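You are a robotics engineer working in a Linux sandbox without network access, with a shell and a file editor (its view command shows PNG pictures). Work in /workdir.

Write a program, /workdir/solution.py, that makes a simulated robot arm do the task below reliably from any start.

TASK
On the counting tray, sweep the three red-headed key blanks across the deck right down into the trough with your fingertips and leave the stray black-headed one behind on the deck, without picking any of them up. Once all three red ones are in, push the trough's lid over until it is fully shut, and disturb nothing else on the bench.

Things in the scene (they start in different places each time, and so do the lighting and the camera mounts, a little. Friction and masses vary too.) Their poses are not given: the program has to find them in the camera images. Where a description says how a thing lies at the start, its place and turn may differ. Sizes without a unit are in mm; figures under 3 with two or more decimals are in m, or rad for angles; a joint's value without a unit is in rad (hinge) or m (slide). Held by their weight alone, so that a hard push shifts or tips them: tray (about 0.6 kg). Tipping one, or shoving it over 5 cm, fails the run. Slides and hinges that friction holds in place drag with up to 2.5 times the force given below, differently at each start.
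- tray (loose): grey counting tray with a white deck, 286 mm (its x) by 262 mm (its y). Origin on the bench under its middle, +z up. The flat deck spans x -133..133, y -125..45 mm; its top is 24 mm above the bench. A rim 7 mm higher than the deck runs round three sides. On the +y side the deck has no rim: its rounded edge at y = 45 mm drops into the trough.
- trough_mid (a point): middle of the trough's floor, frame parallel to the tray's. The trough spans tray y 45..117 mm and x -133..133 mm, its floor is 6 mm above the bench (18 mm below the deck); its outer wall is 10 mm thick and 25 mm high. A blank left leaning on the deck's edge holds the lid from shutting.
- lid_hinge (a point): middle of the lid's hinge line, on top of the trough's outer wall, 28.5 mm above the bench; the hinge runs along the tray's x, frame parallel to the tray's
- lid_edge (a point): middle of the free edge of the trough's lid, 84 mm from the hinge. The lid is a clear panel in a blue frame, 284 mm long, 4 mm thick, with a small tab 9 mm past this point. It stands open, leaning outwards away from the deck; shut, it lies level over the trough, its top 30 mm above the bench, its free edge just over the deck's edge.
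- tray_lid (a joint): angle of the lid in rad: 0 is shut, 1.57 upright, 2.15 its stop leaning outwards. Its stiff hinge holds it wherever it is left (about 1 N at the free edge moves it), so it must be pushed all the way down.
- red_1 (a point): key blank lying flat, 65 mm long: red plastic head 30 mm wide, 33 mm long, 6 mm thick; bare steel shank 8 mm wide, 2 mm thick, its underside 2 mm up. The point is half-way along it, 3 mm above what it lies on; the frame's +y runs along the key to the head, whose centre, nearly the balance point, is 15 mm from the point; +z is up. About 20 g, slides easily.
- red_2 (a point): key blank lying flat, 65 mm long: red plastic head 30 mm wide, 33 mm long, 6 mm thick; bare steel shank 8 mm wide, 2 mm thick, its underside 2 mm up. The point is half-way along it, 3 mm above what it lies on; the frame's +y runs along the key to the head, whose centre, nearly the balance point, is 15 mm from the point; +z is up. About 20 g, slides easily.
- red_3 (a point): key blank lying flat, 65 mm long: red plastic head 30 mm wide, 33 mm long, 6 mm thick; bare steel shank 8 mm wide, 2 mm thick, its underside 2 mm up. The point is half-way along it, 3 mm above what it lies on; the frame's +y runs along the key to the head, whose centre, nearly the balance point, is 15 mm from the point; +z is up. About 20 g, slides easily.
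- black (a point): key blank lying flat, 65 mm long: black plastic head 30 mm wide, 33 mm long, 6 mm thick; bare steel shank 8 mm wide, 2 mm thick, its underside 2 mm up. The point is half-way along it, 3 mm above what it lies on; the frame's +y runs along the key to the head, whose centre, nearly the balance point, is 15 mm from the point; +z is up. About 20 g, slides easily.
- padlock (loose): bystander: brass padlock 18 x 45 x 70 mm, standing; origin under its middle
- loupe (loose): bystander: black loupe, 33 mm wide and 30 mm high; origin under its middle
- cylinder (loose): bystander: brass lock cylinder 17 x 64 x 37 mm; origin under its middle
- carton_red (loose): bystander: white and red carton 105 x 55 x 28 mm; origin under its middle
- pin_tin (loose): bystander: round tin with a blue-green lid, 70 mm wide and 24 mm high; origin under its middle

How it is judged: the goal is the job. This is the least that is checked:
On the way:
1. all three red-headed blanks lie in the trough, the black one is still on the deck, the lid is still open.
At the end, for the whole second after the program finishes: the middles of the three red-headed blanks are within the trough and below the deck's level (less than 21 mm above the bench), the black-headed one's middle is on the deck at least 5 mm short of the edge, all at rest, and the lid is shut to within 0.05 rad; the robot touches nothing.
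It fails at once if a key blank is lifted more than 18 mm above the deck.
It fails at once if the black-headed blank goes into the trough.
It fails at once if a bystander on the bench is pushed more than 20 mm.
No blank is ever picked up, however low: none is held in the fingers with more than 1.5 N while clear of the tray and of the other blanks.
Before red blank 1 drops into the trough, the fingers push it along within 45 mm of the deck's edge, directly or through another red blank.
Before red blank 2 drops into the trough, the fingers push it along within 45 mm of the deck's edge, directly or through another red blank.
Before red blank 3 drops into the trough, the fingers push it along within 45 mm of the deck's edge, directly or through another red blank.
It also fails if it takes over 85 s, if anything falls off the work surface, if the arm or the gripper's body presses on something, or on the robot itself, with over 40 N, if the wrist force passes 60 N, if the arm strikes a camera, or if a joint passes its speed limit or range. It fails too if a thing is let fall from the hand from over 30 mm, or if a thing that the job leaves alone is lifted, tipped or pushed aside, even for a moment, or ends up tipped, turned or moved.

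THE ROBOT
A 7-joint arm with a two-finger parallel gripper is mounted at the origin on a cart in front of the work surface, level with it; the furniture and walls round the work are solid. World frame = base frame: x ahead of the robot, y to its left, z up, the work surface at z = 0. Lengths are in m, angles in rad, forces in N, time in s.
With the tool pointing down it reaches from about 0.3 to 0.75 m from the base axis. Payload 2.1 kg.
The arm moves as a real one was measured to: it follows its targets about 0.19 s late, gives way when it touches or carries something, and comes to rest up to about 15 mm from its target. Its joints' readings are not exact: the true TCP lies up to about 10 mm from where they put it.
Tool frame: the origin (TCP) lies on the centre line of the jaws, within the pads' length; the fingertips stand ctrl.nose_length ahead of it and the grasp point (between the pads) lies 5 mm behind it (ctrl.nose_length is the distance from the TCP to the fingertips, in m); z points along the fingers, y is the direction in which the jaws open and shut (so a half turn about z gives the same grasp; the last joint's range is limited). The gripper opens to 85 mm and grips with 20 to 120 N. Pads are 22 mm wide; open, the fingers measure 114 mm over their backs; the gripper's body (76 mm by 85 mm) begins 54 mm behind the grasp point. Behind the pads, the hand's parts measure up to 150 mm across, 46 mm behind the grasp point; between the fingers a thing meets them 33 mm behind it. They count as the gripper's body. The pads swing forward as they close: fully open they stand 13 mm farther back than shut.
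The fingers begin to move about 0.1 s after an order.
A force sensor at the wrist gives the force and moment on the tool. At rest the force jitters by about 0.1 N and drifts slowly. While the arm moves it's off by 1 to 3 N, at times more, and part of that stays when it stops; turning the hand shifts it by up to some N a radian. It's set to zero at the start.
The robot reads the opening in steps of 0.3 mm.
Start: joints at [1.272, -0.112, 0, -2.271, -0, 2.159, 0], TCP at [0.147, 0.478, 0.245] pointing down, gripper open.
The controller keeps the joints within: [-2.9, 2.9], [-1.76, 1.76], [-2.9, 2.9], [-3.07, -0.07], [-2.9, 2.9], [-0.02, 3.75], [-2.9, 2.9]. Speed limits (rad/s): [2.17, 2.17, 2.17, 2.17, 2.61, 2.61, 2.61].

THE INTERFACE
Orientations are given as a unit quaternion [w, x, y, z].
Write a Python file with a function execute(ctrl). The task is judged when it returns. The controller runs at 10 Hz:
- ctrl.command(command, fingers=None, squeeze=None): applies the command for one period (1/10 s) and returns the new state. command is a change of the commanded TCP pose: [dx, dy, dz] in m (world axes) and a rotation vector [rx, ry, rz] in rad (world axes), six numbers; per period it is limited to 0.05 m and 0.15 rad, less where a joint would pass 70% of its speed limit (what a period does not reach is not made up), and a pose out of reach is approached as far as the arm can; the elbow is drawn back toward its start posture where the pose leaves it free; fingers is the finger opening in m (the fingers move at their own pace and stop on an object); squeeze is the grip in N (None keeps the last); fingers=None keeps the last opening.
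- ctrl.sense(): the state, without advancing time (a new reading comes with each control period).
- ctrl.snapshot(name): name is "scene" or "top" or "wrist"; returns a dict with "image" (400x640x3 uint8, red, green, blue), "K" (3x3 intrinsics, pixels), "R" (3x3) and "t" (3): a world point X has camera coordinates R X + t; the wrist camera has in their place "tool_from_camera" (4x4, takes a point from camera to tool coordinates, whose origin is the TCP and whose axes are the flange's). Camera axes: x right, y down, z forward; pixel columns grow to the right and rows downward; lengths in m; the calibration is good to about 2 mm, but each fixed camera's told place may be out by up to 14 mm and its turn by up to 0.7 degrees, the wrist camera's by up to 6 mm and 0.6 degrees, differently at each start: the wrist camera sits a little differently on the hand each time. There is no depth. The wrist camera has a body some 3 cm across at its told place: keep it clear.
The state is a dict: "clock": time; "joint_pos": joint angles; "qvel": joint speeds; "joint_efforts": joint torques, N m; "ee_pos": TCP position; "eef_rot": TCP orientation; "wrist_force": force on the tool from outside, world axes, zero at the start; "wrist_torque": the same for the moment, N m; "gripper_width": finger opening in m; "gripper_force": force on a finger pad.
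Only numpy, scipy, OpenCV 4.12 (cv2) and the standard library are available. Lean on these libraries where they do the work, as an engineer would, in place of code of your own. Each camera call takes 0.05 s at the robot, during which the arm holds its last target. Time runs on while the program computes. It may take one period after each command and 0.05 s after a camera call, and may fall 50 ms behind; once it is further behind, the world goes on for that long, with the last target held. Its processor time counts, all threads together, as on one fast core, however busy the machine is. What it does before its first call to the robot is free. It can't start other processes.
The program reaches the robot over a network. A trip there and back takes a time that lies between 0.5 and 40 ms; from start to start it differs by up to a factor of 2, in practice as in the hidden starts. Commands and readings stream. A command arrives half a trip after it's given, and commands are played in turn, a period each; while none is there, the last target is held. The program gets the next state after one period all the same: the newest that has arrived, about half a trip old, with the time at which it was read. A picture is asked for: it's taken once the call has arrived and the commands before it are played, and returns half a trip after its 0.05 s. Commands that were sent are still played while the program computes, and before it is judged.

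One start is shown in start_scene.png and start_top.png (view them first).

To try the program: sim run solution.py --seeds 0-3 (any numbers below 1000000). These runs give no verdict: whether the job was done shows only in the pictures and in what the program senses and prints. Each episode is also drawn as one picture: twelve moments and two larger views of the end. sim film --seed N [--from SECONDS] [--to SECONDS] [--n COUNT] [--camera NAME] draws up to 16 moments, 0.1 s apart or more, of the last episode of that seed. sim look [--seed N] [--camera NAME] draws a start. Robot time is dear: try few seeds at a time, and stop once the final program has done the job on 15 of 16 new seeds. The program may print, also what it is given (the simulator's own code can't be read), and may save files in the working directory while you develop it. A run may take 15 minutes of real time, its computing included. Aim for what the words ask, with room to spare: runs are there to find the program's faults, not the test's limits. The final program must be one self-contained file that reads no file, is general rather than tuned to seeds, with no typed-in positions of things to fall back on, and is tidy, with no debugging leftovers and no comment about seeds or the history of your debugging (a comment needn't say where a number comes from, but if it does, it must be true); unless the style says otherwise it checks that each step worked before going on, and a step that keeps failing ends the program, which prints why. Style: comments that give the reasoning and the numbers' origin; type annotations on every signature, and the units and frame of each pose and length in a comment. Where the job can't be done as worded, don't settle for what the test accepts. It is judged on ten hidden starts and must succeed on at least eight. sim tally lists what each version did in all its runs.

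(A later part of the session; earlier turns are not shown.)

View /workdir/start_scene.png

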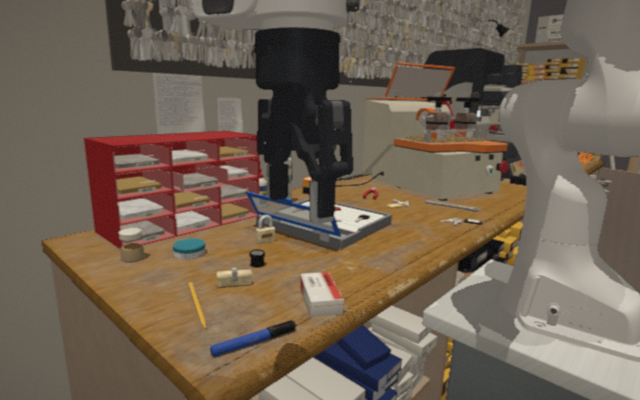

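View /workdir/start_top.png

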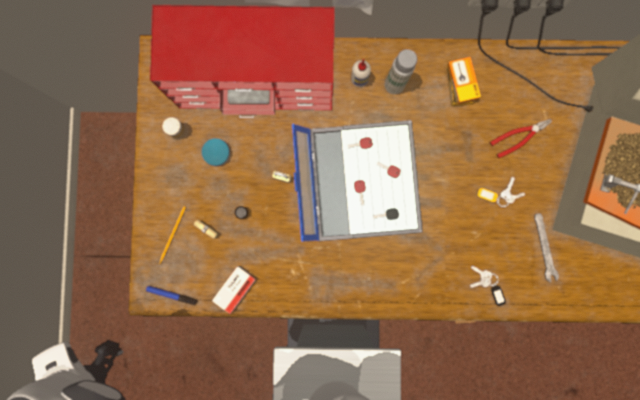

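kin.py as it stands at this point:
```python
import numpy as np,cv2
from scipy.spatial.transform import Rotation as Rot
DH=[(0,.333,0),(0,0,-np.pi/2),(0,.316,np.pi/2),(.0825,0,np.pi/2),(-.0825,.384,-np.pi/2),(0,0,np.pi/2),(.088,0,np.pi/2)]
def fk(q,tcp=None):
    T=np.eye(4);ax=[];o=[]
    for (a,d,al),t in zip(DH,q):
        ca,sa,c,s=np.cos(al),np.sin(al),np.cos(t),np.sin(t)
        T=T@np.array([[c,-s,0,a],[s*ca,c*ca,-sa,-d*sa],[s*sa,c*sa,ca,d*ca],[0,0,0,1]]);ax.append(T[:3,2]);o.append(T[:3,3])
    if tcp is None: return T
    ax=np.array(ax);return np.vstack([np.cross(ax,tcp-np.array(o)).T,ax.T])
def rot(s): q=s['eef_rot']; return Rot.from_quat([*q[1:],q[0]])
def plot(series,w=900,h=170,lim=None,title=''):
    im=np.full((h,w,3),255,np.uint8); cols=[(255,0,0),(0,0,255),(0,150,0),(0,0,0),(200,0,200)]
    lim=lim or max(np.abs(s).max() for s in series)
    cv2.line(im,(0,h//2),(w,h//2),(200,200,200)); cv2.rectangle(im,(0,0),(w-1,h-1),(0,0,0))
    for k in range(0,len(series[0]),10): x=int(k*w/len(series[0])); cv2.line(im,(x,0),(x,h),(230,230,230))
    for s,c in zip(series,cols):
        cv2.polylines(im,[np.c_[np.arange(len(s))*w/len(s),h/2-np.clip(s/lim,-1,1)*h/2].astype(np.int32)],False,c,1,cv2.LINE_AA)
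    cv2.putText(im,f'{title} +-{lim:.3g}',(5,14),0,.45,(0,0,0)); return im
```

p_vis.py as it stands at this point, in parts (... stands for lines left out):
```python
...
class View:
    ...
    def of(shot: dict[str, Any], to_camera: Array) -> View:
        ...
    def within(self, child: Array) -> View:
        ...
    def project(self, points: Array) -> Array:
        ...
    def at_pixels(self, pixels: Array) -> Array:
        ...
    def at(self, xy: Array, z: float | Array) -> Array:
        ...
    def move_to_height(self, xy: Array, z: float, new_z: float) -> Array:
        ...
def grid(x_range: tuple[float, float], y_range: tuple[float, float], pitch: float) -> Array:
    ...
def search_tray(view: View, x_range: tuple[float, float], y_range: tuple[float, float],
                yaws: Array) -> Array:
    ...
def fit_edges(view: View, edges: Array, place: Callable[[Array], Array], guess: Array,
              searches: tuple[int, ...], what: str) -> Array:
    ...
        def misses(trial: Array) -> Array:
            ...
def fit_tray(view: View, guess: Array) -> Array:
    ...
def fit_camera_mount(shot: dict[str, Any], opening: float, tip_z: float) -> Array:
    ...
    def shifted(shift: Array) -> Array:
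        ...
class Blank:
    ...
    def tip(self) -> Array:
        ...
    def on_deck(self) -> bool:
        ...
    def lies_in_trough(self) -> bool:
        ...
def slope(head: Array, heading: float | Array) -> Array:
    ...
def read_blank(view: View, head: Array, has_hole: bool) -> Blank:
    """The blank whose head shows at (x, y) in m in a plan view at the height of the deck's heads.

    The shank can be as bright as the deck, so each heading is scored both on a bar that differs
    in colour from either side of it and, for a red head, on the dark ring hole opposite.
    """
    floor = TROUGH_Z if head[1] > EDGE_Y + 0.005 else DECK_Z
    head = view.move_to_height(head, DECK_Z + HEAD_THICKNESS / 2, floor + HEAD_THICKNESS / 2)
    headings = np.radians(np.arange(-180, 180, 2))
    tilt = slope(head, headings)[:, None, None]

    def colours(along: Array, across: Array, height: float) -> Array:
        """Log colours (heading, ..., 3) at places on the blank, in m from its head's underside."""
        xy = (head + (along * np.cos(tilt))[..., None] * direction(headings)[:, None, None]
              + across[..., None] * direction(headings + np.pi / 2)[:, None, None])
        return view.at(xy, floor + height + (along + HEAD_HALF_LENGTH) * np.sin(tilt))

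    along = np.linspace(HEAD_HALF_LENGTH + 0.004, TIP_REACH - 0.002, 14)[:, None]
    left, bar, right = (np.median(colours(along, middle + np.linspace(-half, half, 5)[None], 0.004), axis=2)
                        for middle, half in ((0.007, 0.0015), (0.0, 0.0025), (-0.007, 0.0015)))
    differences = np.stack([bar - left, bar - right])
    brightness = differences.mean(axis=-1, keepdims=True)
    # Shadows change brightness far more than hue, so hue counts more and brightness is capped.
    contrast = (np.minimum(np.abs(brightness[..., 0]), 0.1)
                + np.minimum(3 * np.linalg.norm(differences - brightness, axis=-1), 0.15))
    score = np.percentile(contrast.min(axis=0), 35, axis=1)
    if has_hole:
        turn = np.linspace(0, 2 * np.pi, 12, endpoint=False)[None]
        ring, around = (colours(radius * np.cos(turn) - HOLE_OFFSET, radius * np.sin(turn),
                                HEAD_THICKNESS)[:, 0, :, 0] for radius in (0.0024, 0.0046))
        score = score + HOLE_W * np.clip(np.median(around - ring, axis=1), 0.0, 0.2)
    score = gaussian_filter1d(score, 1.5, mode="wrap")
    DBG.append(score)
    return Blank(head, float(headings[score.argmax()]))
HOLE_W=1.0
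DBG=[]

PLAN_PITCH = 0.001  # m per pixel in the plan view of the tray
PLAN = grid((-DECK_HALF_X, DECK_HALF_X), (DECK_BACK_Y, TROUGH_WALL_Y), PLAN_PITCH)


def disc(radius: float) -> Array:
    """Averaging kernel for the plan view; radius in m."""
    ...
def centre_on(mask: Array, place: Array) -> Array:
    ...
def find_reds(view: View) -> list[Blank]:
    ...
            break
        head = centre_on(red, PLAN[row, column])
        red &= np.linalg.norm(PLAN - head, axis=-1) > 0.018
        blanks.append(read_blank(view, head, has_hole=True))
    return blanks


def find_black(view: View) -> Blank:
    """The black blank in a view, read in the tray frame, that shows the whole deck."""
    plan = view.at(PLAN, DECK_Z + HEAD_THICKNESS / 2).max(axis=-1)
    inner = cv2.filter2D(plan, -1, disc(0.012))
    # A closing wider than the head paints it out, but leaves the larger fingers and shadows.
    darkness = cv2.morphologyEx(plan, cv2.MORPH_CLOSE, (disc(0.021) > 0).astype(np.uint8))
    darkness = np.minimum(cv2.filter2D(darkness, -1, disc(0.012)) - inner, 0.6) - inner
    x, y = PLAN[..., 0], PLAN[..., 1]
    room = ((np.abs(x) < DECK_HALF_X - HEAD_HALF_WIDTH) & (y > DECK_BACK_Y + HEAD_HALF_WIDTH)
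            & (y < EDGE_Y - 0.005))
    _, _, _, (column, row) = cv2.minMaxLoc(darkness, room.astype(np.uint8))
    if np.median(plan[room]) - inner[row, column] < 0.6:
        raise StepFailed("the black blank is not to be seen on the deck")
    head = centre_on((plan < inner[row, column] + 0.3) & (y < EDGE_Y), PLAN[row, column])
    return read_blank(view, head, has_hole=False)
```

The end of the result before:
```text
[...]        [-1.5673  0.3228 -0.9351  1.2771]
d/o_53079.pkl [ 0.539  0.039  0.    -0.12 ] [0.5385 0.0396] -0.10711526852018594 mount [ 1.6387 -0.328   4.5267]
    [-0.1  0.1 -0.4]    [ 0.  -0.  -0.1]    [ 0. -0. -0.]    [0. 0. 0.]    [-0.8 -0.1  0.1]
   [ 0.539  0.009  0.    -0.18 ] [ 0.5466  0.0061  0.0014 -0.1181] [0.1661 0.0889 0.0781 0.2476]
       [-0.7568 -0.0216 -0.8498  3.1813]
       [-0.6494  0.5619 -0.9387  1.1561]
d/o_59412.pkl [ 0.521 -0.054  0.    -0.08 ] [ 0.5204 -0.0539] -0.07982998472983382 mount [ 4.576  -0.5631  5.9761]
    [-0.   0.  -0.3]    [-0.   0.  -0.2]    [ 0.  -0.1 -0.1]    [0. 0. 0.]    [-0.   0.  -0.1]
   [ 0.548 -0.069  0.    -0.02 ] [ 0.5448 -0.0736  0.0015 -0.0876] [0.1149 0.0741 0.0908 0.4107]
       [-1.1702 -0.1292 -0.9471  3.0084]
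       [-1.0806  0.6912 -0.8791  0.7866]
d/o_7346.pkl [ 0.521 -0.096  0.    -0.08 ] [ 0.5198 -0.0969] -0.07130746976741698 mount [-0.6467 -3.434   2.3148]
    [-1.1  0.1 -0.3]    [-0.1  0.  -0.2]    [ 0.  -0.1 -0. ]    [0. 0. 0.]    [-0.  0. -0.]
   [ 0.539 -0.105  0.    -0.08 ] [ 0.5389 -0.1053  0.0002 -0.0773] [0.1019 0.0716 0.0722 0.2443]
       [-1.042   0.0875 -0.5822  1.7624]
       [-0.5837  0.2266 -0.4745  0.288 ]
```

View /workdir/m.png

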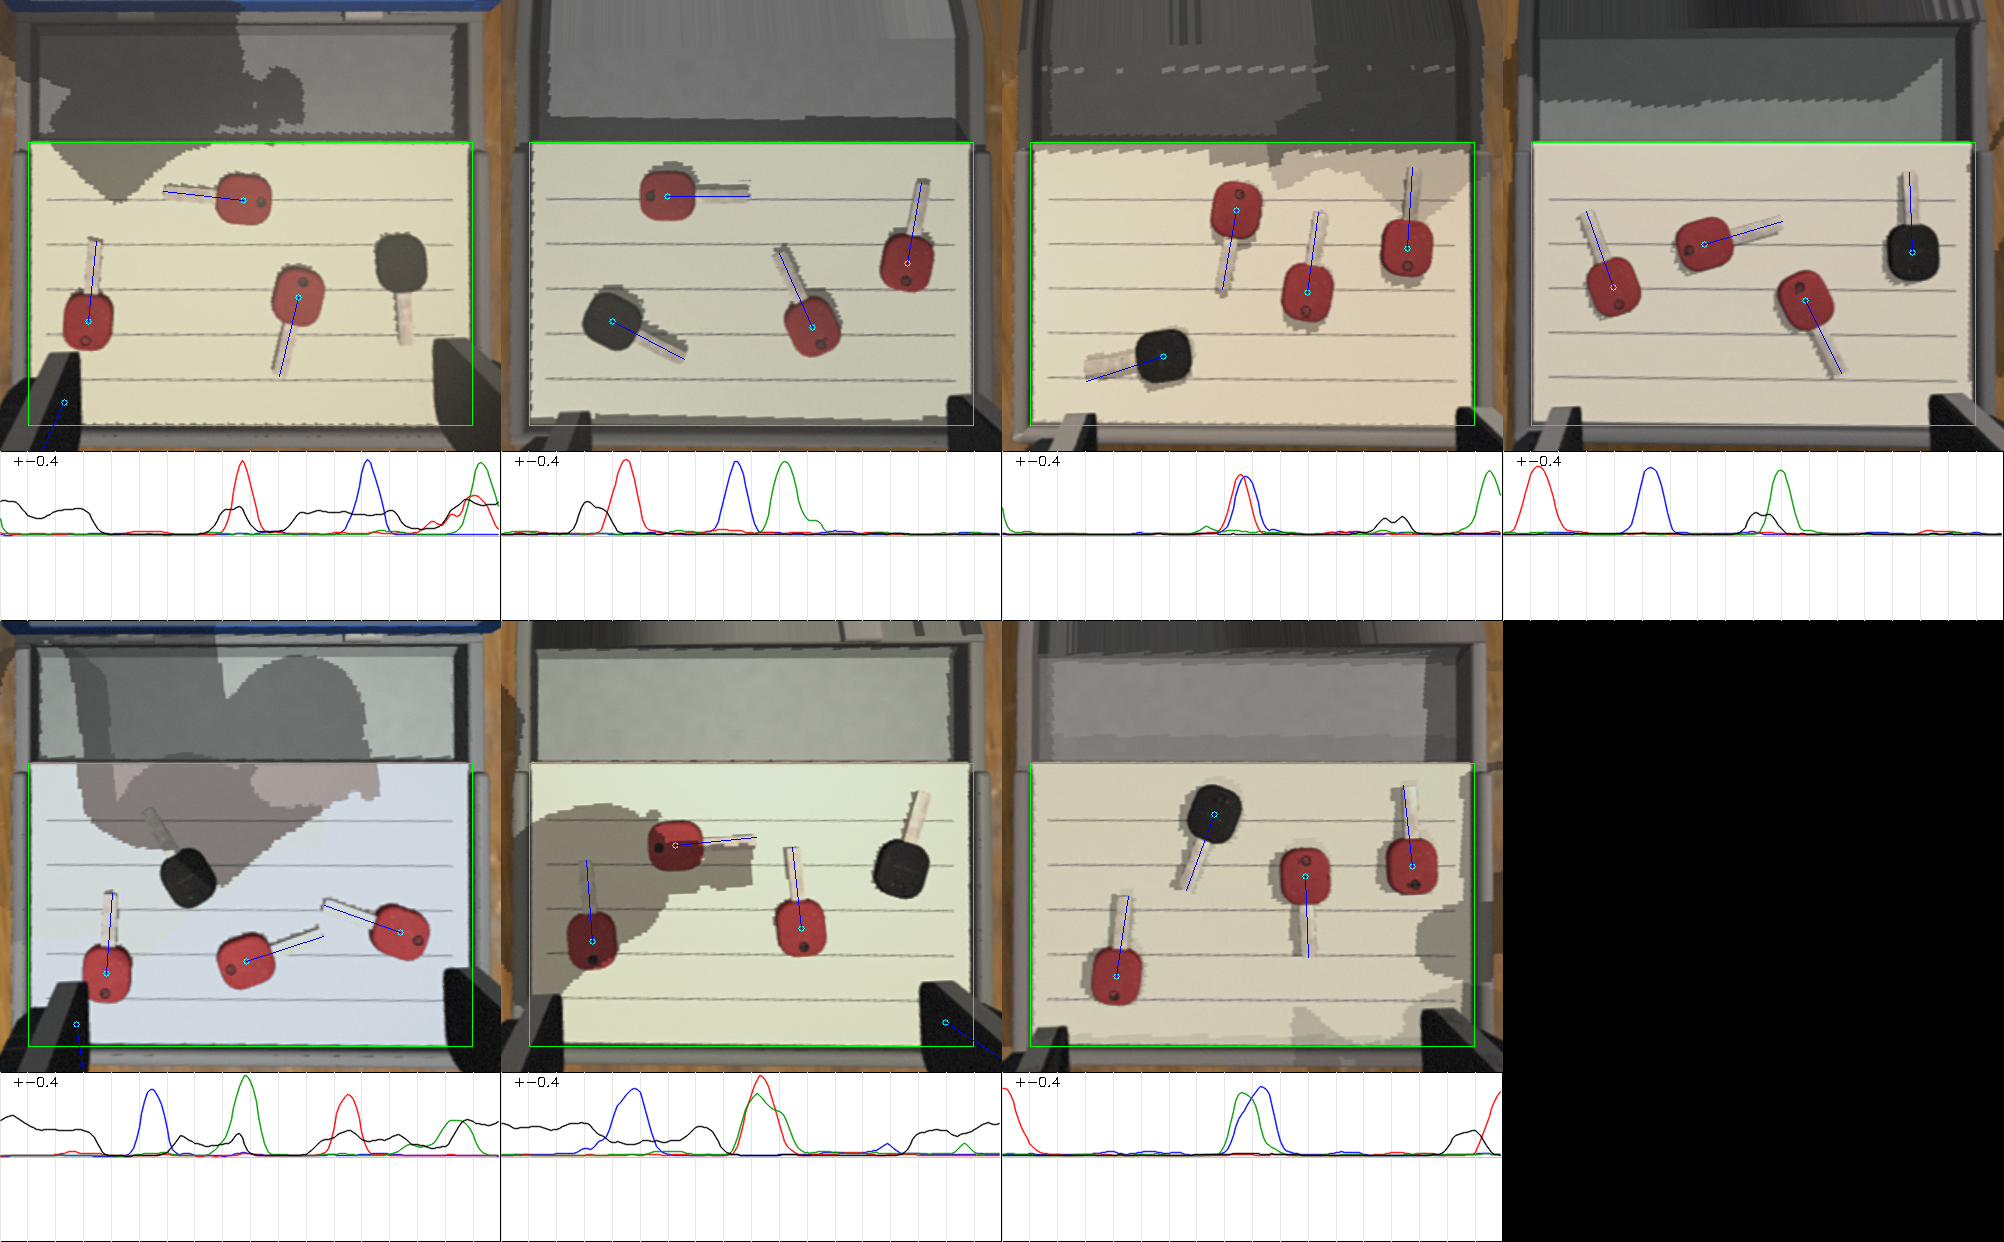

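```bash
cd /workdir; python3 - <<'E'
s=open('p_vis.py').read()
s=s[:s.index("def find_black")]+'''def find_black(view: View, near: Array | None = None) -> Blank:
    """The black blank in a view read in the tray frame: the darkest head-sized spot on the deck.

    The fingers are as dark, so a wrist view needs the place (x, y) in m to look `near`.
    """
    plan = view.at(PLAN, DECK_Z + HEAD_THICKNESS / 2).max(axis=-1)
    x, y = PLAN[..., 0], PLAN[..., 1]
    deck = ((np.abs(x) < DECK_HALF_X - HEAD_HALF_WIDTH) & (y > DECK_BACK_Y + HEAD_HALF_WIDTH)
            & (y < EDGE_Y - 0.005))
    area = deck if near is None else deck & (np.linalg.norm(PLAN - near, axis=-1) < 0.02)
    level, _, (column, row), _ = cv2.minMaxLoc(cv2.filter2D(plan, -1, disc(0.012)),
                                               area.astype(np.uint8))
    if level > np.percentile(plan[deck], 80) - 0.7:  # 0.7: at least twice as dark as the deck
        raise StepFailed("the black blank is not to be seen on the deck")
    head = centre_on((plan < level + 0.3) & (y < EDGE_Y), PLAN[row, column])
    return read_blank(view, head, has_hole=False)


'''
s=s.replace("HOLE_W * ","").replace("    DBG.append(score)\n","").replace("HOLE_W=1.0\nDBG=[]\n","\n")
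open('p_vis.py','w').write(s)
E
cat > p_plan.py <<'E'
# -------------------------------------------------------------------------------- planning

FORK_OPENING = 0.018  # m: cradles the 30 mm head, and lets the 8 mm shank through with 5 mm aside
HEAD_SEAT = 0.014  # m from the head's centre to the pads' fronts when it sits in the fork
RUN_UP = 0.008  # m between where the fingers land and where they meet the blank
# m that the pads' fronts go past the edge. Their backs are then still over the deck, and a blank
# pushed lengthwise (65 mm, in a trough of 72) has dropped before it can meet the far wall.
OVERRUN = 0.010


@dataclass(frozen=True)
class Stroke:
    """One push along the deck. Places are (x, y) of the TCP in the tray frame, m."""
    blank: Blank
    heading: float  # of the hand, rad; the camera is on the leading side
    opening: float  # m
    start: Array
    contact: Array
    end: Array


def stroke_for(blank: Blank, heading: float, travel: float) -> Stroke:
    """The stroke with the hand at `heading` that moves the blank along `travel` (both rad).

    A blank on the deck is pushed by its head, which is nearly its balance point, so it slides
    without swinging round. One that leans on the edge is pushed by its tip with the fingers shut.
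    """
    ahead = direction(heading)
    if blank.on_deck:
        opening, contact = FORK_OPENING, blank.head - (HEAD_SEAT + PAD_HALF_WIDTH) * ahead
    else:
        opening, contact = 0.0, blank.tip - PAD_HALF_WIDTH * ahead
    # On a slant one pad lags behind the other, and it too must pass the edge.
    lag = opening / 2 * abs(np.sin(heading))
    length = (EDGE_Y + OVERRUN + lag - (contact + PAD_HALF_WIDTH * ahead)[1]) / np.cos(travel)
    return Stroke(blank, heading, opening, contact - RUN_UP * ahead, contact,
                  contact + max(length, 0.005) * direction(travel))


def circles(centre: Array, heading: float, local: list[tuple[float, float, float]]) -> Array:
    """Circles (n, 3) as x, y, radius in the tray frame, from (ahead, left, radius); all in m."""
    table = np.array(local)
    axes = direction(np.array([heading, heading + np.pi / 2]))
    return np.column_stack([centre + table[:, :2] @ axes, table[:, 2]])


def outline(blank: Blank) -> Array:
    """Circles (x, y, radius in m) that cover a blank: four for the head, then the shank."""
    radius = 0.011  # of the head's corners, read off wrist pictures
    head = [(a * (HEAD_HALF_LENGTH - radius), b * (HEAD_HALF_WIDTH - radius), radius)
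            for a in (-1, 1) for b in (-1, 1)]
    reach = np.linalg.norm(blank.tip - blank.head) - SHANK_HALF_WIDTH
    shank = [(a, 0.0, SHANK_HALF_WIDTH) for a in np.linspace(HEAD_HALF_LENGTH, reach, 7)]
    return circles(blank.head, blank.heading, head + shank)


def footprint(stroke: Stroke, place: Array) -> Array:
    """Circles (x, y, radius in m) that cover the fingertips with the TCP at `place`."""
    radius = PAD_THICKNESS / 2
    return circles(place, stroke.heading,
                   [(a, side * (stroke.opening / 2 + radius), radius) for side in (-1, 1)
                    for a in np.linspace(-1, 1, 4) * (PAD_HALF_WIDTH - radius / 2)])


def swept(shape: Array, shift: Array) -> Array:
    """The circles that a shape covers while it slides by `shift` (x, y) in m."""
    shares = np.linspace(0, 1, 2 + int(np.linalg.norm(shift) / 0.006))
    return (shape + shares[:, None, None] * np.append(shift, 0.0)).reshape(-1, 3)


def gap(shape: Array, others: list[Array]) -> float:
    """Least distance (m) between a shape and some others; negative if they overlap."""
    return min(((cdist(shape[:, :2], other[:, :2]) - shape[:, 2:] - other[:, 2]).min()
                for other in others), default=np.inf)


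def rim_gap(shape: Array) -> float:
    """Least distance (m) from a shape to the rim round the sides and back of the deck."""
    return (np.minimum(DECK_HALF_X - np.abs(shape[:, 0]), shape[:, 1] - DECK_BACK_Y)
            - shape[:, 2]).min()


def stroke_cost(stroke: Stroke, others: list[Blank], black: Blank) -> float:
    """How poor a stroke is; infinite if the fingers cannot land or it runs into the black blank."""
    shift = stroke.end - stroke.contact
    blank, landing = outline(stroke.blank), footprint(stroke, stroke.start)
    fingers = np.vstack([landing, swept(footprint(stroke, stroke.contact), shift)])
    moving = np.vstack([fingers, swept(blank, shift)]) if stroke.blank.on_deck else fingers
    on_deck = [outline(other) for other in others if not other.lies_in_trough]
    landing_gap = min(gap(landing, [blank, outline(black), *on_deck]), rim_gap(fingers))
    black_gap = gap(moving, [outline(black)])
    if landing_gap < 0.002 or black_gap < 0.002:
        return np.inf
    dropped = blank + [*shift, 0.0]
    # (gap, gap wished for, weight). A head turns by some 15 degrees as it settles in the fork,
    # which swings the tip by 12 mm: hence the wide berth for the black blank. Touching a red one,
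    # or the rim with the shank, only turns a blank, and a heap in the trough does little harm.
    wishes = [(black_gap, 0.020, 12.0), (landing_gap, 0.005, 8.0),
              (rim_gap(dropped[:4]), 0.006, 4.0), (rim_gap(dropped[4:]), 0.006, 0.7),
              (gap(moving, on_deck), 0.010, 1.0),
              (gap(dropped, [outline(other) for other in others if not other.on_deck]), 0.008, 0.3)]
    cost = sum(weight * max(1 - have / wish, 0.0) ** 2 for have, wish, weight in wishes)
    # The fork holds best when it faces the way it goes, and blanks drop best square to the edge.
    travel = np.arctan2(-shift[0], shift[1])
    cost += 6 * (travel - stroke.heading) ** 2 + travel ** 2
    if not stroke.blank.on_deck:  # a tip pushed across its shank would slip off the pads
        cost += 3 * wrap(stroke.blank.heading + np.pi - stroke.heading) ** 2
    return cost


def plan_stroke(reds: list[Blank], black: Blank) -> Stroke:
    """The best stroke for any of the red blanks that do not yet lie in the trough."""
    best_cost, best = np.inf, None
    for blank in reds:
        if blank.lies_in_trough:
            continue
        others = [other for other in reds if other is not blank]
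        # Beyond 45 degrees the last joint could reach its limit.
        for heading in np.radians(np.arange(-45, 46, 5)):
            for slant in np.radians([-24, -12, 0, 12, 24]):
                stroke = stroke_for(blank, heading, heading + slant)
                cost = stroke_cost(stroke, others, black)
                if cost < best_cost:
                    best_cost, best = cost, stroke
    if best is None:
        raise StepFailed("no stroke can reach a red blank and keep clear of the black one")
    return best


E
cat > p_arm.py <<'E'
# ---------------------------------------------------------------------------------- moving

PERIOD = 0.1  # s
LAG_PERIODS = 2  # the arm follows 0.19 s late

# Modified Denavit-Hartenberg rows (a in m, d in m, alpha in rad) of a Franka arm; they reproduce
# this arm's reported poses.
LINKS = [(0, 0.333, 0), (0, 0, -np.pi / 2), (0, 0.316, np.pi / 2), (0.0825, 0, np.pi / 2),
         (-0.0825, 0.384, -np.pi / 2), (0, 0, np.pi / 2), (0.088, 0, np.pi / 2)]
FLANGE_OFFSET = 0.107  # m along the last joint's axis
# The arm's recorded tracking errors match springs at the joints (N m/rad) and at the flange (N/m,
# N m/rad) working against a steady torque and dry friction at each joint (N m, fitted to them).
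JOINT_STIFFNESS = np.diag([40.0, 30, 50, 25, 35, 25, 10])
FLANGE_STIFFNESS = np.diag([400.0, 400, 400, 15, 15, 15])
STEADY_TORQUE = np.array([0.09, -1.03, -0.1, 0.51, 0.31, 0.14, 0.05])
DRY_FRICTION = np.array([0.64, 1.12, 0.3, 0.95, 0.98, 0.65, 0.39])


def jacobians(joints: Array, tcp: Array) -> tuple[Array, Array]:
    """6x7 Jacobians (world axes) of the TCP at `tcp` (m, world frame) and of the flange."""
    link, axes, origins = np.eye(4), [], []
    for (a, d, alpha), angle in zip(LINKS, joints):
        link = link @ frame(np.array([a, -d * np.sin(alpha), d * np.cos(alpha)]),
                            Rotation.from_euler("XZ", [alpha, angle]))
        axes.append(link[:3, 2])
        origins.append(link[:3, 3])
    flange = origins[-1] + FLANGE_OFFSET * axes[-1]
    at_tcp, at_flange = (np.hstack([np.cross(axes, point - origins), axes]).T
                         for point in (tcp, flange))
    return at_tcp, at_flange


def pointing_down(yaw: float) -> Rotation:
    """Tool orientation (world frame) with the fingers down and tool x at `yaw` rad from world x."""
    return Rotation.from_euler("ZX", [yaw, np.pi])


class Arm:
    """Leads the downward hand through poses (x, y, z of the TCP in m, yaw in rad; world frame).

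    Left alone, joint friction holds the TCP up to 15 mm off its target, and an integrator alone
    hunts by as much; a head is 6 mm thick. So the target is offset by just what it takes the
    arm's springs to overcome the friction, and a slow integrator takes up the rest.
    """

    def __init__(self, ctrl: Any) -> None:
        self.ctrl = ctrl
        self.state = ctrl.sense()
        self.sent_position, self.sent_rotation = self.position.copy(), self.rotation
        tool_x = self.rotation.apply([1.0, 0.0, 0.0])
        self.poses = [np.append(self.position, np.arctan2(tool_x[1], tool_x[0]))] * LAG_PERIODS * 2
        self.forces = [self.state["wrist_force"]]
        self.trim = np.zeros(3)  # the integrator, m
        self.opening: float | None = None  # finger opening to ask for, m

    @property
    def position(self) -> Array:
        """Reported TCP position, m, world frame."""
        return self.state["ee_pos"]

    @property
    def rotation(self) -> Rotation:
        """Reported tool orientation, world frame."""
        return Rotation.from_quat(np.roll(self.state["eef_rot"], -1))

    @property
    def pose(self) -> Array:
        """The pose last asked for."""
        return self.poses[-1]

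    def force(self, periods: int) -> Array:
        """Wrist force (N, world axes) averaged over the last periods."""
        return np.mean(self.forces[-periods:], axis=0)

    def step(self, pose: Array) -> None:
        """Ask for this pose during one period."""
        due = self.poses[-1 - LAG_PERIODS]
        error = np.append(due[:3] - self.position,
                          (pointing_down(due[3]) * self.rotation.inv()).as_rotvec())
        change = pose - self.pose
        velocity = np.insert(change, 3, [0.0, 0.0]) / PERIOD
        if np.linalg.norm(velocity[:3]) < 0.08:  # faster, the error is mostly lag
            self.trim = np.clip(self.trim + 0.1 * error[:3], -0.01, 0.01)

        at_tcp, at_flange = jacobians(self.state["joint_pos"], self.position)
        # Each joint is helped in the way it ought to turn. The help fades below 0.02 rad/s and
        # stops at 90% of the friction, so that it cannot set the joint swinging.
        joint_speeds = np.linalg.pinv(at_tcp) @ (velocity + 3.0 * error)
        torque = STEADY_TORQUE + 0.9 * DRY_FRICTION * np.clip(joint_speeds / 0.02, -1, 1)
        stiffness = JOINT_STIFFNESS + at_flange.T @ FLANGE_STIFFNESS @ at_flange
        offset = at_tcp @ np.linalg.solve(stiffness, torque)

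        shift = pose[:3] + self.trim + offset[:3] - self.sent_position
        turn = (Rotation.from_rotvec(offset[3:]) * pointing_down(pose[3])
                * self.sent_rotation.inv()).as_rotvec()
        # Stay within the controller's limits, as it would silently drop the excess.
        shift /= max(1.0, np.linalg.norm(shift) / 0.045)
        turn /= max(1.0, np.linalg.norm(turn) / 0.14)
        self.state = self.ctrl.command(np.append(shift, turn), fingers=self.opening, squeeze=20.0)
        self.sent_position = self.sent_position + shift
        self.sent_rotation = Rotation.from_rotvec(turn) * self.sent_rotation
        self.poses.append(np.array(pose))
        self.forces.append(self.state["wrist_force"])

    def follow(self, waypoints: list[Array], speed: float, force_limit: float = np.inf) -> bool:
        """Ease through the poses at a mean speed in m/s.

        Stops, and returns False, if the wrist force changes by more than force_limit (N).
        """
        path = np.array([self.pose, *waypoints])
        legs = np.diff(path, axis=0)
        # 0.8 rad/s on average keeps the peak turn rate under the controller's 1.5 rad/s.
        times = np.append(0.0, np.cumsum(np.maximum(np.linalg.norm(legs[:, :3], axis=1) / speed,
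                                                    np.abs(legs[:, 3]) / 0.8)))
        rest_force = self.force(3)
        for share in np.linspace(0, 1, 2 + max(2, int(times[-1] / PERIOD)))[1:]:
            time = times[-1] * share ** 2 * (3 - 2 * share)
            self.step(np.array([np.interp(time, times, column) for column in path.T]))
            if np.linalg.norm(self.force(2) - rest_force) > force_limit:
                return False
        return True

    def settle(self, tolerance: float, most_periods: int = 10) -> None:
        """Hold the pose until the TCP is still and within `tolerance` (m), or time is up."""
        for _ in range(most_periods):
            before = self.position
            self.step(self.pose)
            if (np.linalg.norm(self.position - self.pose[:3]) < tolerance
                    and np.linalg.norm(self.position - before) < 0.001):
                return

    def touch_down(self, force: float, lowest: float) -> float:
        """Lower the hand until it presses with `force` (N); the TCP's height then (m, world).

        Gives up when the TCP itself has come down to `lowest` (m, world), and returns that.
        """
        rest_force = self.force(3)[2]
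        for _ in range(50):
            self.step(self.pose - [0.0, 0.0, 0.0015, 0.0])  # 15 mm/s: about 1 N more each period
            if self.force(2)[2] - rest_force > force or self.position[2] < lowest:
                return float(self.position[2])
        raise StepFailed("the hand neither came down nor felt anything")

    def relax_to(self, height: float, trim: Array) -> None:
        """After a touch, ask for this TCP height (m, world) and put the integrator back."""
        self.poses += [np.array([*self.pose[:2], height, self.pose[3]])] * (LAG_PERIODS + 1)
        self.trim = trim


E
cat > p_job.py <<'E'
# --------------------------------------------------------------------------------- the job

# Fingertip places (m, tray frame).
LOOK_FROM = np.array([0.0, -0.010, 0.220])  # the camera sees the trough and the deck's keys
HOVER = 0.016  # above the deck: clear of the heads (6 mm) and the rim (7 mm)
LEANING_HOVER = 0.030  # a leaning shank's tip stands up to about 20 mm above the deck
SKIM = 0.0007  # above the deck while pushing: low enough for a shank, yet not dragging the tray
TRAVEL_SPEED, PUSH_SPEED = 0.18, 0.045  # m/s
MOST_STROKES = 9
LAST_STROKE_TIME = 62.0  # s; leaves time for that stroke and the lid within the 85 s


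class Job:
    """The robot, what it knows of the tray, and the steps of the task."""

    def __init__(self, ctrl: Any) -> None:
        self.ctrl = ctrl
        self.arm = Arm(ctrl)
        self.tray = np.zeros(4)  # x, y, z (m) and yaw (rad) of the tray in the world frame
        self.mount = np.eye(4)  # the wrist camera's pose in the tool frame, m
        self.black = Blank(np.zeros(2), 0.0)
        self.deck_errors: list[float] = []  # the deck's felt height less its seen height, m

    def pose(self, xy: Array, z: float, heading: float = 0.0) -> Array:
        """Arm pose (world frame) for fingertips at (xy, z) in m and a heading, in the tray frame."""
        lift = self.ctrl.nose_length + (np.median(self.deck_errors) if self.deck_errors else 0.0)
        position = transform(level_frame(self.tray), np.array([*xy, z + lift]))
        return np.append(position, self.tray[3] + heading - np.pi / 2)

    def wrist_view(self) -> View:
        """A wrist picture, read in the world frame."""
        shot = self.ctrl.snapshot("wrist")
        self.arm.state = self.ctrl.sense()
        return View.of(shot, np.linalg.inv(frame(self.arm.position, self.arm.rotation) @ self.mount))

    def survey(self) -> None:
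        """Find the tray and the black blank from above, go there, and correct the wrist camera."""
        shot = self.ctrl.snapshot("top")
        view = View.of(shot, frame(shot["t"], Rotation.from_matrix(shot["R"])))
        # Searched: the bench within the arm's reach, with the trough broadly to the robot's left.
        self.tray = search_tray(view, (0.3, 0.75), (-0.35, 0.35), np.arange(-0.8, 0.81, 0.04))
        self.black = find_black(view.within(level_frame(self.tray)))

        self.arm.follow([self.pose(LOOK_FROM[:2], LOOK_FROM[2])], speed=0.25)
        self.arm.settle(0.004)
        self.mount = fit_camera_mount(self.ctrl.snapshot("wrist"), self.arm.state["gripper_width"],
                                      self.ctrl.nose_length - OPEN_SETBACK)
        # The top camera's and the joints' errors add up to 45 mm; the yaw is already good.
        x, y, _, yaw = self.tray
        view = self.wrist_view()
        self.tray = fit_tray(view, search_tray(view, (x - 0.045, x + 0.045), (y - 0.045, y + 0.045),
                                               np.array([yaw])))

    def look(self) -> list[Blank]:
        """Rise to the lookout, measure the tray and the black blank anew, and find the red ones."""
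        self.arm.opening = FORK_OPENING  # wide open, the fingers would hide the deck's corners
        self.arm.follow([self.pose(LOOK_FROM[:2], LOOK_FROM[2])], TRAVEL_SPEED)
        self.arm.settle(0.004)
        view = self.wrist_view()
        self.tray = fit_tray(view, self.tray)
        view = view.within(level_frame(self.tray))
        self.black = find_black(view, near=self.black.head)
        return find_reds(view)

    def push(self, stroke: Stroke) -> None:
        """Carry out a stroke. One that goes wrong is broken off, for the next look to sort out."""
        arm, heading = self.arm, stroke.heading
        hover = DECK_Z + (HOVER if stroke.blank.on_deck else LEANING_HOVER)
        arm.opening = stroke.opening
        arm.follow([self.pose(stroke.start, hover, heading)], TRAVEL_SPEED)
        arm.settle(0.003)

        # From here the blank is seen right beside the fingertips, where camera errors are least.
        for seen in find_reds(self.wrist_view().within(level_frame(self.tray))):
            if np.linalg.norm(seen.head - stroke.blank.head) < 0.008:
                shift = (seen.head - stroke.blank.head if stroke.blank.on_deck
                         else seen.tip - stroke.blank.tip)
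                if np.linalg.norm(shift) < 0.010:
                    stroke = replace(stroke, start=stroke.start + shift,
                                     contact=stroke.contact + shift, end=stroke.end + shift)
                print("   hover shift", shift * 1e3, np.degrees(wrap(seen.heading - stroke.blank.heading)))  # DBG
        arm.follow([self.pose(stroke.start, DECK_Z + 0.009, heading)], PUSH_SPEED)
        arm.settle(0.0015, most_periods=6)

        expected, trim = self.pose(stroke.start, DECK_Z)[2], arm.trim
        felt = arm.touch_down(force=1.2, lowest=expected - 0.008)
        arm.relax_to(felt + SKIM, trim)
        print("   felt", (felt - expected) * 1e3, "xy err", (arm.position - arm.pose[:3])[:2] * 1e3, arm.state["clock"])  # DBG
        # A shank is 4 mm high. The first touch is judged by sight alone, so more leniently.
        if abs(felt - expected) > (0.003 if self.deck_errors else 0.0045):
            print(f"the fingers landed {1000 * (felt - expected):+.1f} mm off the deck's height")
        else:
            self.deck_errors.append(felt - expected + (np.median(self.deck_errors) if self.deck_errors else 0.0))
            path = [self.pose(place, DECK_Z, heading) for place in (stroke.contact, stroke.end)]
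            for pose in path:
                pose[2] = felt + SKIM
            if arm.follow(path, PUSH_SPEED, force_limit=8.0):
                arm.settle(0.002, most_periods=4)
            else:
                print("the fingers met something on the way")
        arm.follow([arm.pose + [0.0, 0.0, LEANING_HOVER, 0.0]], TRAVEL_SPEED)

    def sweep(self) -> None:
        """Push red blanks until a picture shows all three lying in the trough."""
        for strokes in range(MOST_STROKES + 1):
            reds = self.look()
            print(f"t={self.arm.state['clock']:.1f}", self.tray, [(b.head * 1e3, round(np.degrees(b.heading)), round(b.tip[1] * 1e3)) for b in reds + [self.black]])  # DBG
            if all(blank.lies_in_trough for blank in reds):
                if len(reds) < 3:
                    raise StepFailed(f"only {len(reds)} red blanks are to be seen")
                return
            if strokes == MOST_STROKES or self.arm.state["clock"] > LAST_STROKE_TIME:
                break
            stroke = plan_stroke(reds, self.black)
            print("   stroke", stroke.start * 1e3, stroke.end * 1e3, round(np.degrees(stroke.heading)), stroke.opening, stroke_cost(stroke, [r for r in reds if r is not stroke.blank], self.black))  # DBG
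            self.push(stroke)
        raise StepFailed(f"a red blank is still not in the trough after {strokes} strokes")

    def lid_pose(self, angle: float) -> Array:
        """Arm pose (world frame) at which the shut fingers hold the lid's middle at `angle` (rad).

        While the lid leans outwards its tab bears on the pads' side; past upright the pads'
        corner bears on its top. Either way the tips overlap the tab by 17 mm: enough not to slip
        off, far enough out that the force does not shift the tray, and above the 70 mm padlock.
        """
        overlap = 0.017
        if angle > np.pi / 2:
            y, z = -LID_TAB_RADIUS * np.cos(angle), LID_TAB_RADIUS * np.sin(angle) - overlap
        else:
            y, z = (LID_TAB_RADIUS - overlap) * np.array([-np.cos(angle), np.sin(angle)])
        y += HINGE_Y + LID_HALF_THICKNESS * np.sin(angle) + PAD_HALF_WIDTH
        z += HINGE_Z + LID_HALF_THICKNESS * max(np.cos(angle), 0.0)
        return self.pose(np.array([0.0, y]), z)

    def shut_lid(self) -> None:
        """Come down behind the open lid, carry it over, press it home and feel that it is down."""
        arm = self.arm
        arm.opening = 0.0
        # 15 mm outside the lid at its stop, and on the way there 30 mm above it when upright.
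        behind = self.lid_pose(LID_STOP) + [*(0.015 * direction(self.tray[3])), 0.0, 0.0]
        above = behind.copy()
        above[2] = self.pose(np.zeros(2), HINGE_Z + LID_TAB_RADIUS + 0.030)[2]
        arm.follow([above], TRAVEL_SPEED)
        arm.settle(0.004, most_periods=4)
        if not arm.follow([behind], speed=0.08, force_limit=6.0):
            arm.follow([above], TRAVEL_SPEED)
            raise StepFailed("something is in the way behind the lid")
        arm.settle(0.003, most_periods=4)
        arc = [self.lid_pose(angle) for angle in np.linspace(LID_STOP, 0.12, 24)]
        if not arm.follow(arc, PUSH_SPEED, force_limit=15.0):
            raise StepFailed("the lid does not give way")

        shut = self.pose(np.zeros(2), LID_TOP_Z)[2]
        for force in (5.0, 12.0):  # N; the hinge takes up to 3 N, a badly lying blank more
            trim = arm.trim
            felt = arm.touch_down(force, lowest=shut - 0.008)
            arm.relax_to(felt, trim)
            print("   lid", (felt - shut) * 1e3)  # DBG
            arm.follow([arm.pose + [0.0, 0.0, 0.010, 0.0]], PUSH_SPEED)
            arm.settle(0.003, most_periods=4)
            # 0.05 rad is 3.8 mm where the fingers press; lower than the lid, they have missed it.
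            if -0.005 < felt - shut < 0.0025:
                return
        raise StepFailed(f"the lid is not shut: the fingers stop {1000 * (felt - shut):+.1f} mm off")

    def withdraw(self) -> None:
        """Lift the hand straight up, clear of everything, and let it come to rest."""
        clear = self.arm.pose.copy()
        clear[2] = max(clear[2], 0.17)  # m, world: the fingertips end above even an upright lid
        self.arm.follow([clear], TRAVEL_SPEED)
        self.arm.settle(0.005, most_periods=4)


def execute(ctrl: Any) -> None:
    """Do the task, or print why it had to be given up."""
    cv2.setNumThreads(1)  # the time of all threads counts, so more of them only add overhead
    job = Job(ctrl)
    try:
        job.survey()
        job.sweep()
        job.shut_lid()
        print("done: three red blanks in the trough, the black one on the deck, the lid shut")
    except StepFailed as failure:
        print(f"stopped: {failure}")
    job.withdraw()
E
cat > p_dev.py <<'E'

_execute = execute
def execute(ctrl):
    import pickle
    np.set_printoptions(precision=4, suppress=True, linewidth=200, formatter={'float': lambda x: f'{x:.4f}' if abs(x) < 0.7 else f'{x:.1f}'})
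    log, shots, looks = [], [], []
    st, lk, of = Arm.step, Job.look, View.of
    def step(self, pose):
        st(self, pose); log.append((np.array(pose), self.sent_position.copy(), self.sent_rotation.as_rotvec(), self.state))
    def look(self):
        r = lk(self); looks.append((len(shots) - 1, self.tray.copy(), self.mount, [(b.head, b.heading) for b in r + [self.black]])); return r
    class C:
        nose_length = ctrl.nose_length
        def command(s, *a, **k): return ctrl.command(*a, **k)
        def sense(s): return ctrl.sense()
        def snapshot(s, n):
            p = ctrl.snapshot(n); shots.append(dict(p, s=ctrl.sense(), name=n)); return p
    Arm.step, Job.look = step, look
    c = C()
    try:
        _execute(c)
        c.snapshot('wrist')
    finally:
        Arm.step, Job.look = st, lk
        h = int(abs(shots[0]['t'][0]) * 1e6); print('log', h)
        pickle.dump((shots, log, looks), open(f'd/r_{h}.pkl', 'wb'))
E
cat > build.sh <<'E'
cat p_head.py p_vis.py p_plan.py p_arm.py p_job.py > full.py
grep -v '# DBG' full.py > solution.py
cat full.py p_dev.py > dev.py
E
cat > show.py <<'E'
import pickle,sys
from solution import *
from kin import rot,plot
def draw(v,bl,pitch=.0008):
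    g=grid((-.15,.15),(-.14,.13),pitch); im=(np.exp(v.at(g,.027))-8).clip(0,255).astype(np.uint8)[...,::-1].copy()
    px=lambda p:tuple(((p-g[0,0])/pitch).round().astype(int))
    for b in bl:
        h=b.head if b.head[1]<.05 else v.move_to_height(b.head,.009,.027); t=b.tip if not b.lies_in_trough else v.move_to_height(b.tip,.009,.027)
        cv2.circle(im,px(h),2,(255,255,0)); cv2.circle(im,px(t),3,(0,255,0) if b.lies_in_trough else (255,0,0))
    return im[::-1]
def view(w,M,tray): return View.of(w,np.linalg.inv(frame(w['s']['ee_pos'],rot(w['s']))@M)).within(level_frame(tray))
if __name__=='__main__':
  rows=[];pl=[]
  for h in sys.argv[1:]:
    shots,log,looks=pickle.load(open(f'd/r_{h}.pkl','rb'))
    n=len(sys.argv)-1; pitch=.0008 if n<4 else .00105
    ims=[draw(view(shots[i],M,tray),[Blank(*b) for b in bl],pitch) for i,tray,M,bl in looks]
    ims.append(draw(view(shots[-1],looks[-1][2],looks[-1][1]),[],pitch)); rows.append(ims)
    P=np.array([l[0] for l in log]);X=np.array([l[3]['ee_pos'] for l in log]);F=np.array([l[3]['wrist_force'] for l in log])
    E=(X[2:]-P[:-2,:3])*1e3; E=Rotation.from_euler('z',-looks[0][1][3]).apply(E)
    pl+=[plot(list(E.T),w=1900,lim=8,title=h+' err xyz b r g'),plot([*(F[2:]-np.median(F,0)).T,(X[2:,2]-looks[0][1][2]-.038)*1e3],w=1900,lim=8,title='force, tip height')]
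  m=max(map(len,rows)); cv2.imwrite('m.png',np.vstack([np.hstack(r+[r[0]*0]*(m-len(r))) for r in rows])); cv2.imwrite('m2.png',np.vstack(pl))
E
sh build.sh; sim run dev.py --seeds 1 | tee out.txt; python3 show.py $(awk '/^ *log /{print $2}' out.txt)
```

View /workdir/m.png

View /workdir/m2.png

```text
seed 1: ran (48.28 s, 1.51 s of it while the program computed)
  peaks (forces smoothed over 0.04 s; joint_speed as a share of its limit): {'wrist_N': 7.25, 'joint_speed': 0.29}
  printed:
    t=5.6 [0.5014 -0.1091 0.0005 0.2700] [(array([-97.5, -62.5]), -6, -14), (array([28.7, -47.8]), 166, -95), (array([-3.5, 8.6]), 92, 7), (array([90.2, -27.4]), -178, -76)]
       stroke [-97.5 -95.5] [-97.5 44.0] 0 0.018 0.0
       felt 0.646492967170717 xy err [0.8 0.2164] 9.5333
    t=14.9 [0.5017 -0.1088 0.0007 0.2699] [(array([28.7, -47.6]), 166, -95), (array([-98.4, 64.6]), -30, 107), (array([-3.2, 8.3]), 98, 2), (array([90.1, -27.2]), -178, -76)]
       stroke [-8.9 -24.2] [3.4 45.7] -10 0.018 0.030461741978670867
       hover shift [-2.7 6.2] -13.999999999999995
       felt -0.19983424542349 xy err [0.0414 -1.2] 18.5167
    t=22.0 [0.5010 -0.1088 -0.0002 0.2718] [(array([28.8, -47.7]), 166, -95), (array([-98.3, 64.7]), -30, 107), (array([2.1, 64.3]), 90, 64), (array([90.2, -27.4]), -178, -76)]
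       stroke [20.2 -79.6] [54.1 46.7] -15 0.018 0.1768764590456475
       felt 0.8876238090170796 xy err [0.5099 0.1491] 25.6
    t=30.6 [0.5012 -0.1088 -0.0003 0.2711] [(array([-98.5, 64.6]), -30, 107), (array([54.9, 66.6]), 174, 22), (array([2.0, 63.9]), 88, 66), (array([90.2, -27.2]), -178, -76)]
       stroke [48.6 3.2] [52.1 44.0] -5 0.0 0.0085292877540279
       hover shift [0.1079 1.8] 2.0000000000000027
       felt 0.4922433224486683 xy err [-0.1157 -0.6111] 34.0917
    t=37.1 [0.5012 -0.1089 -0.0001 0.2707] [(array([56.5, 94.0]), 172, 46), (array([-98.4, 64.5]), -30, 107), (array([1.8, 64.1]), 90, 64), (array([90.2, -27.1]), -178, -76)]
       lid -0.4957674539324622
    done: three red blanks in the trough, the black one on the deck, the lid shut
    log 53068
seed 1 drawn, picture: /workdir/pics/film_9_1.png
1 run
```

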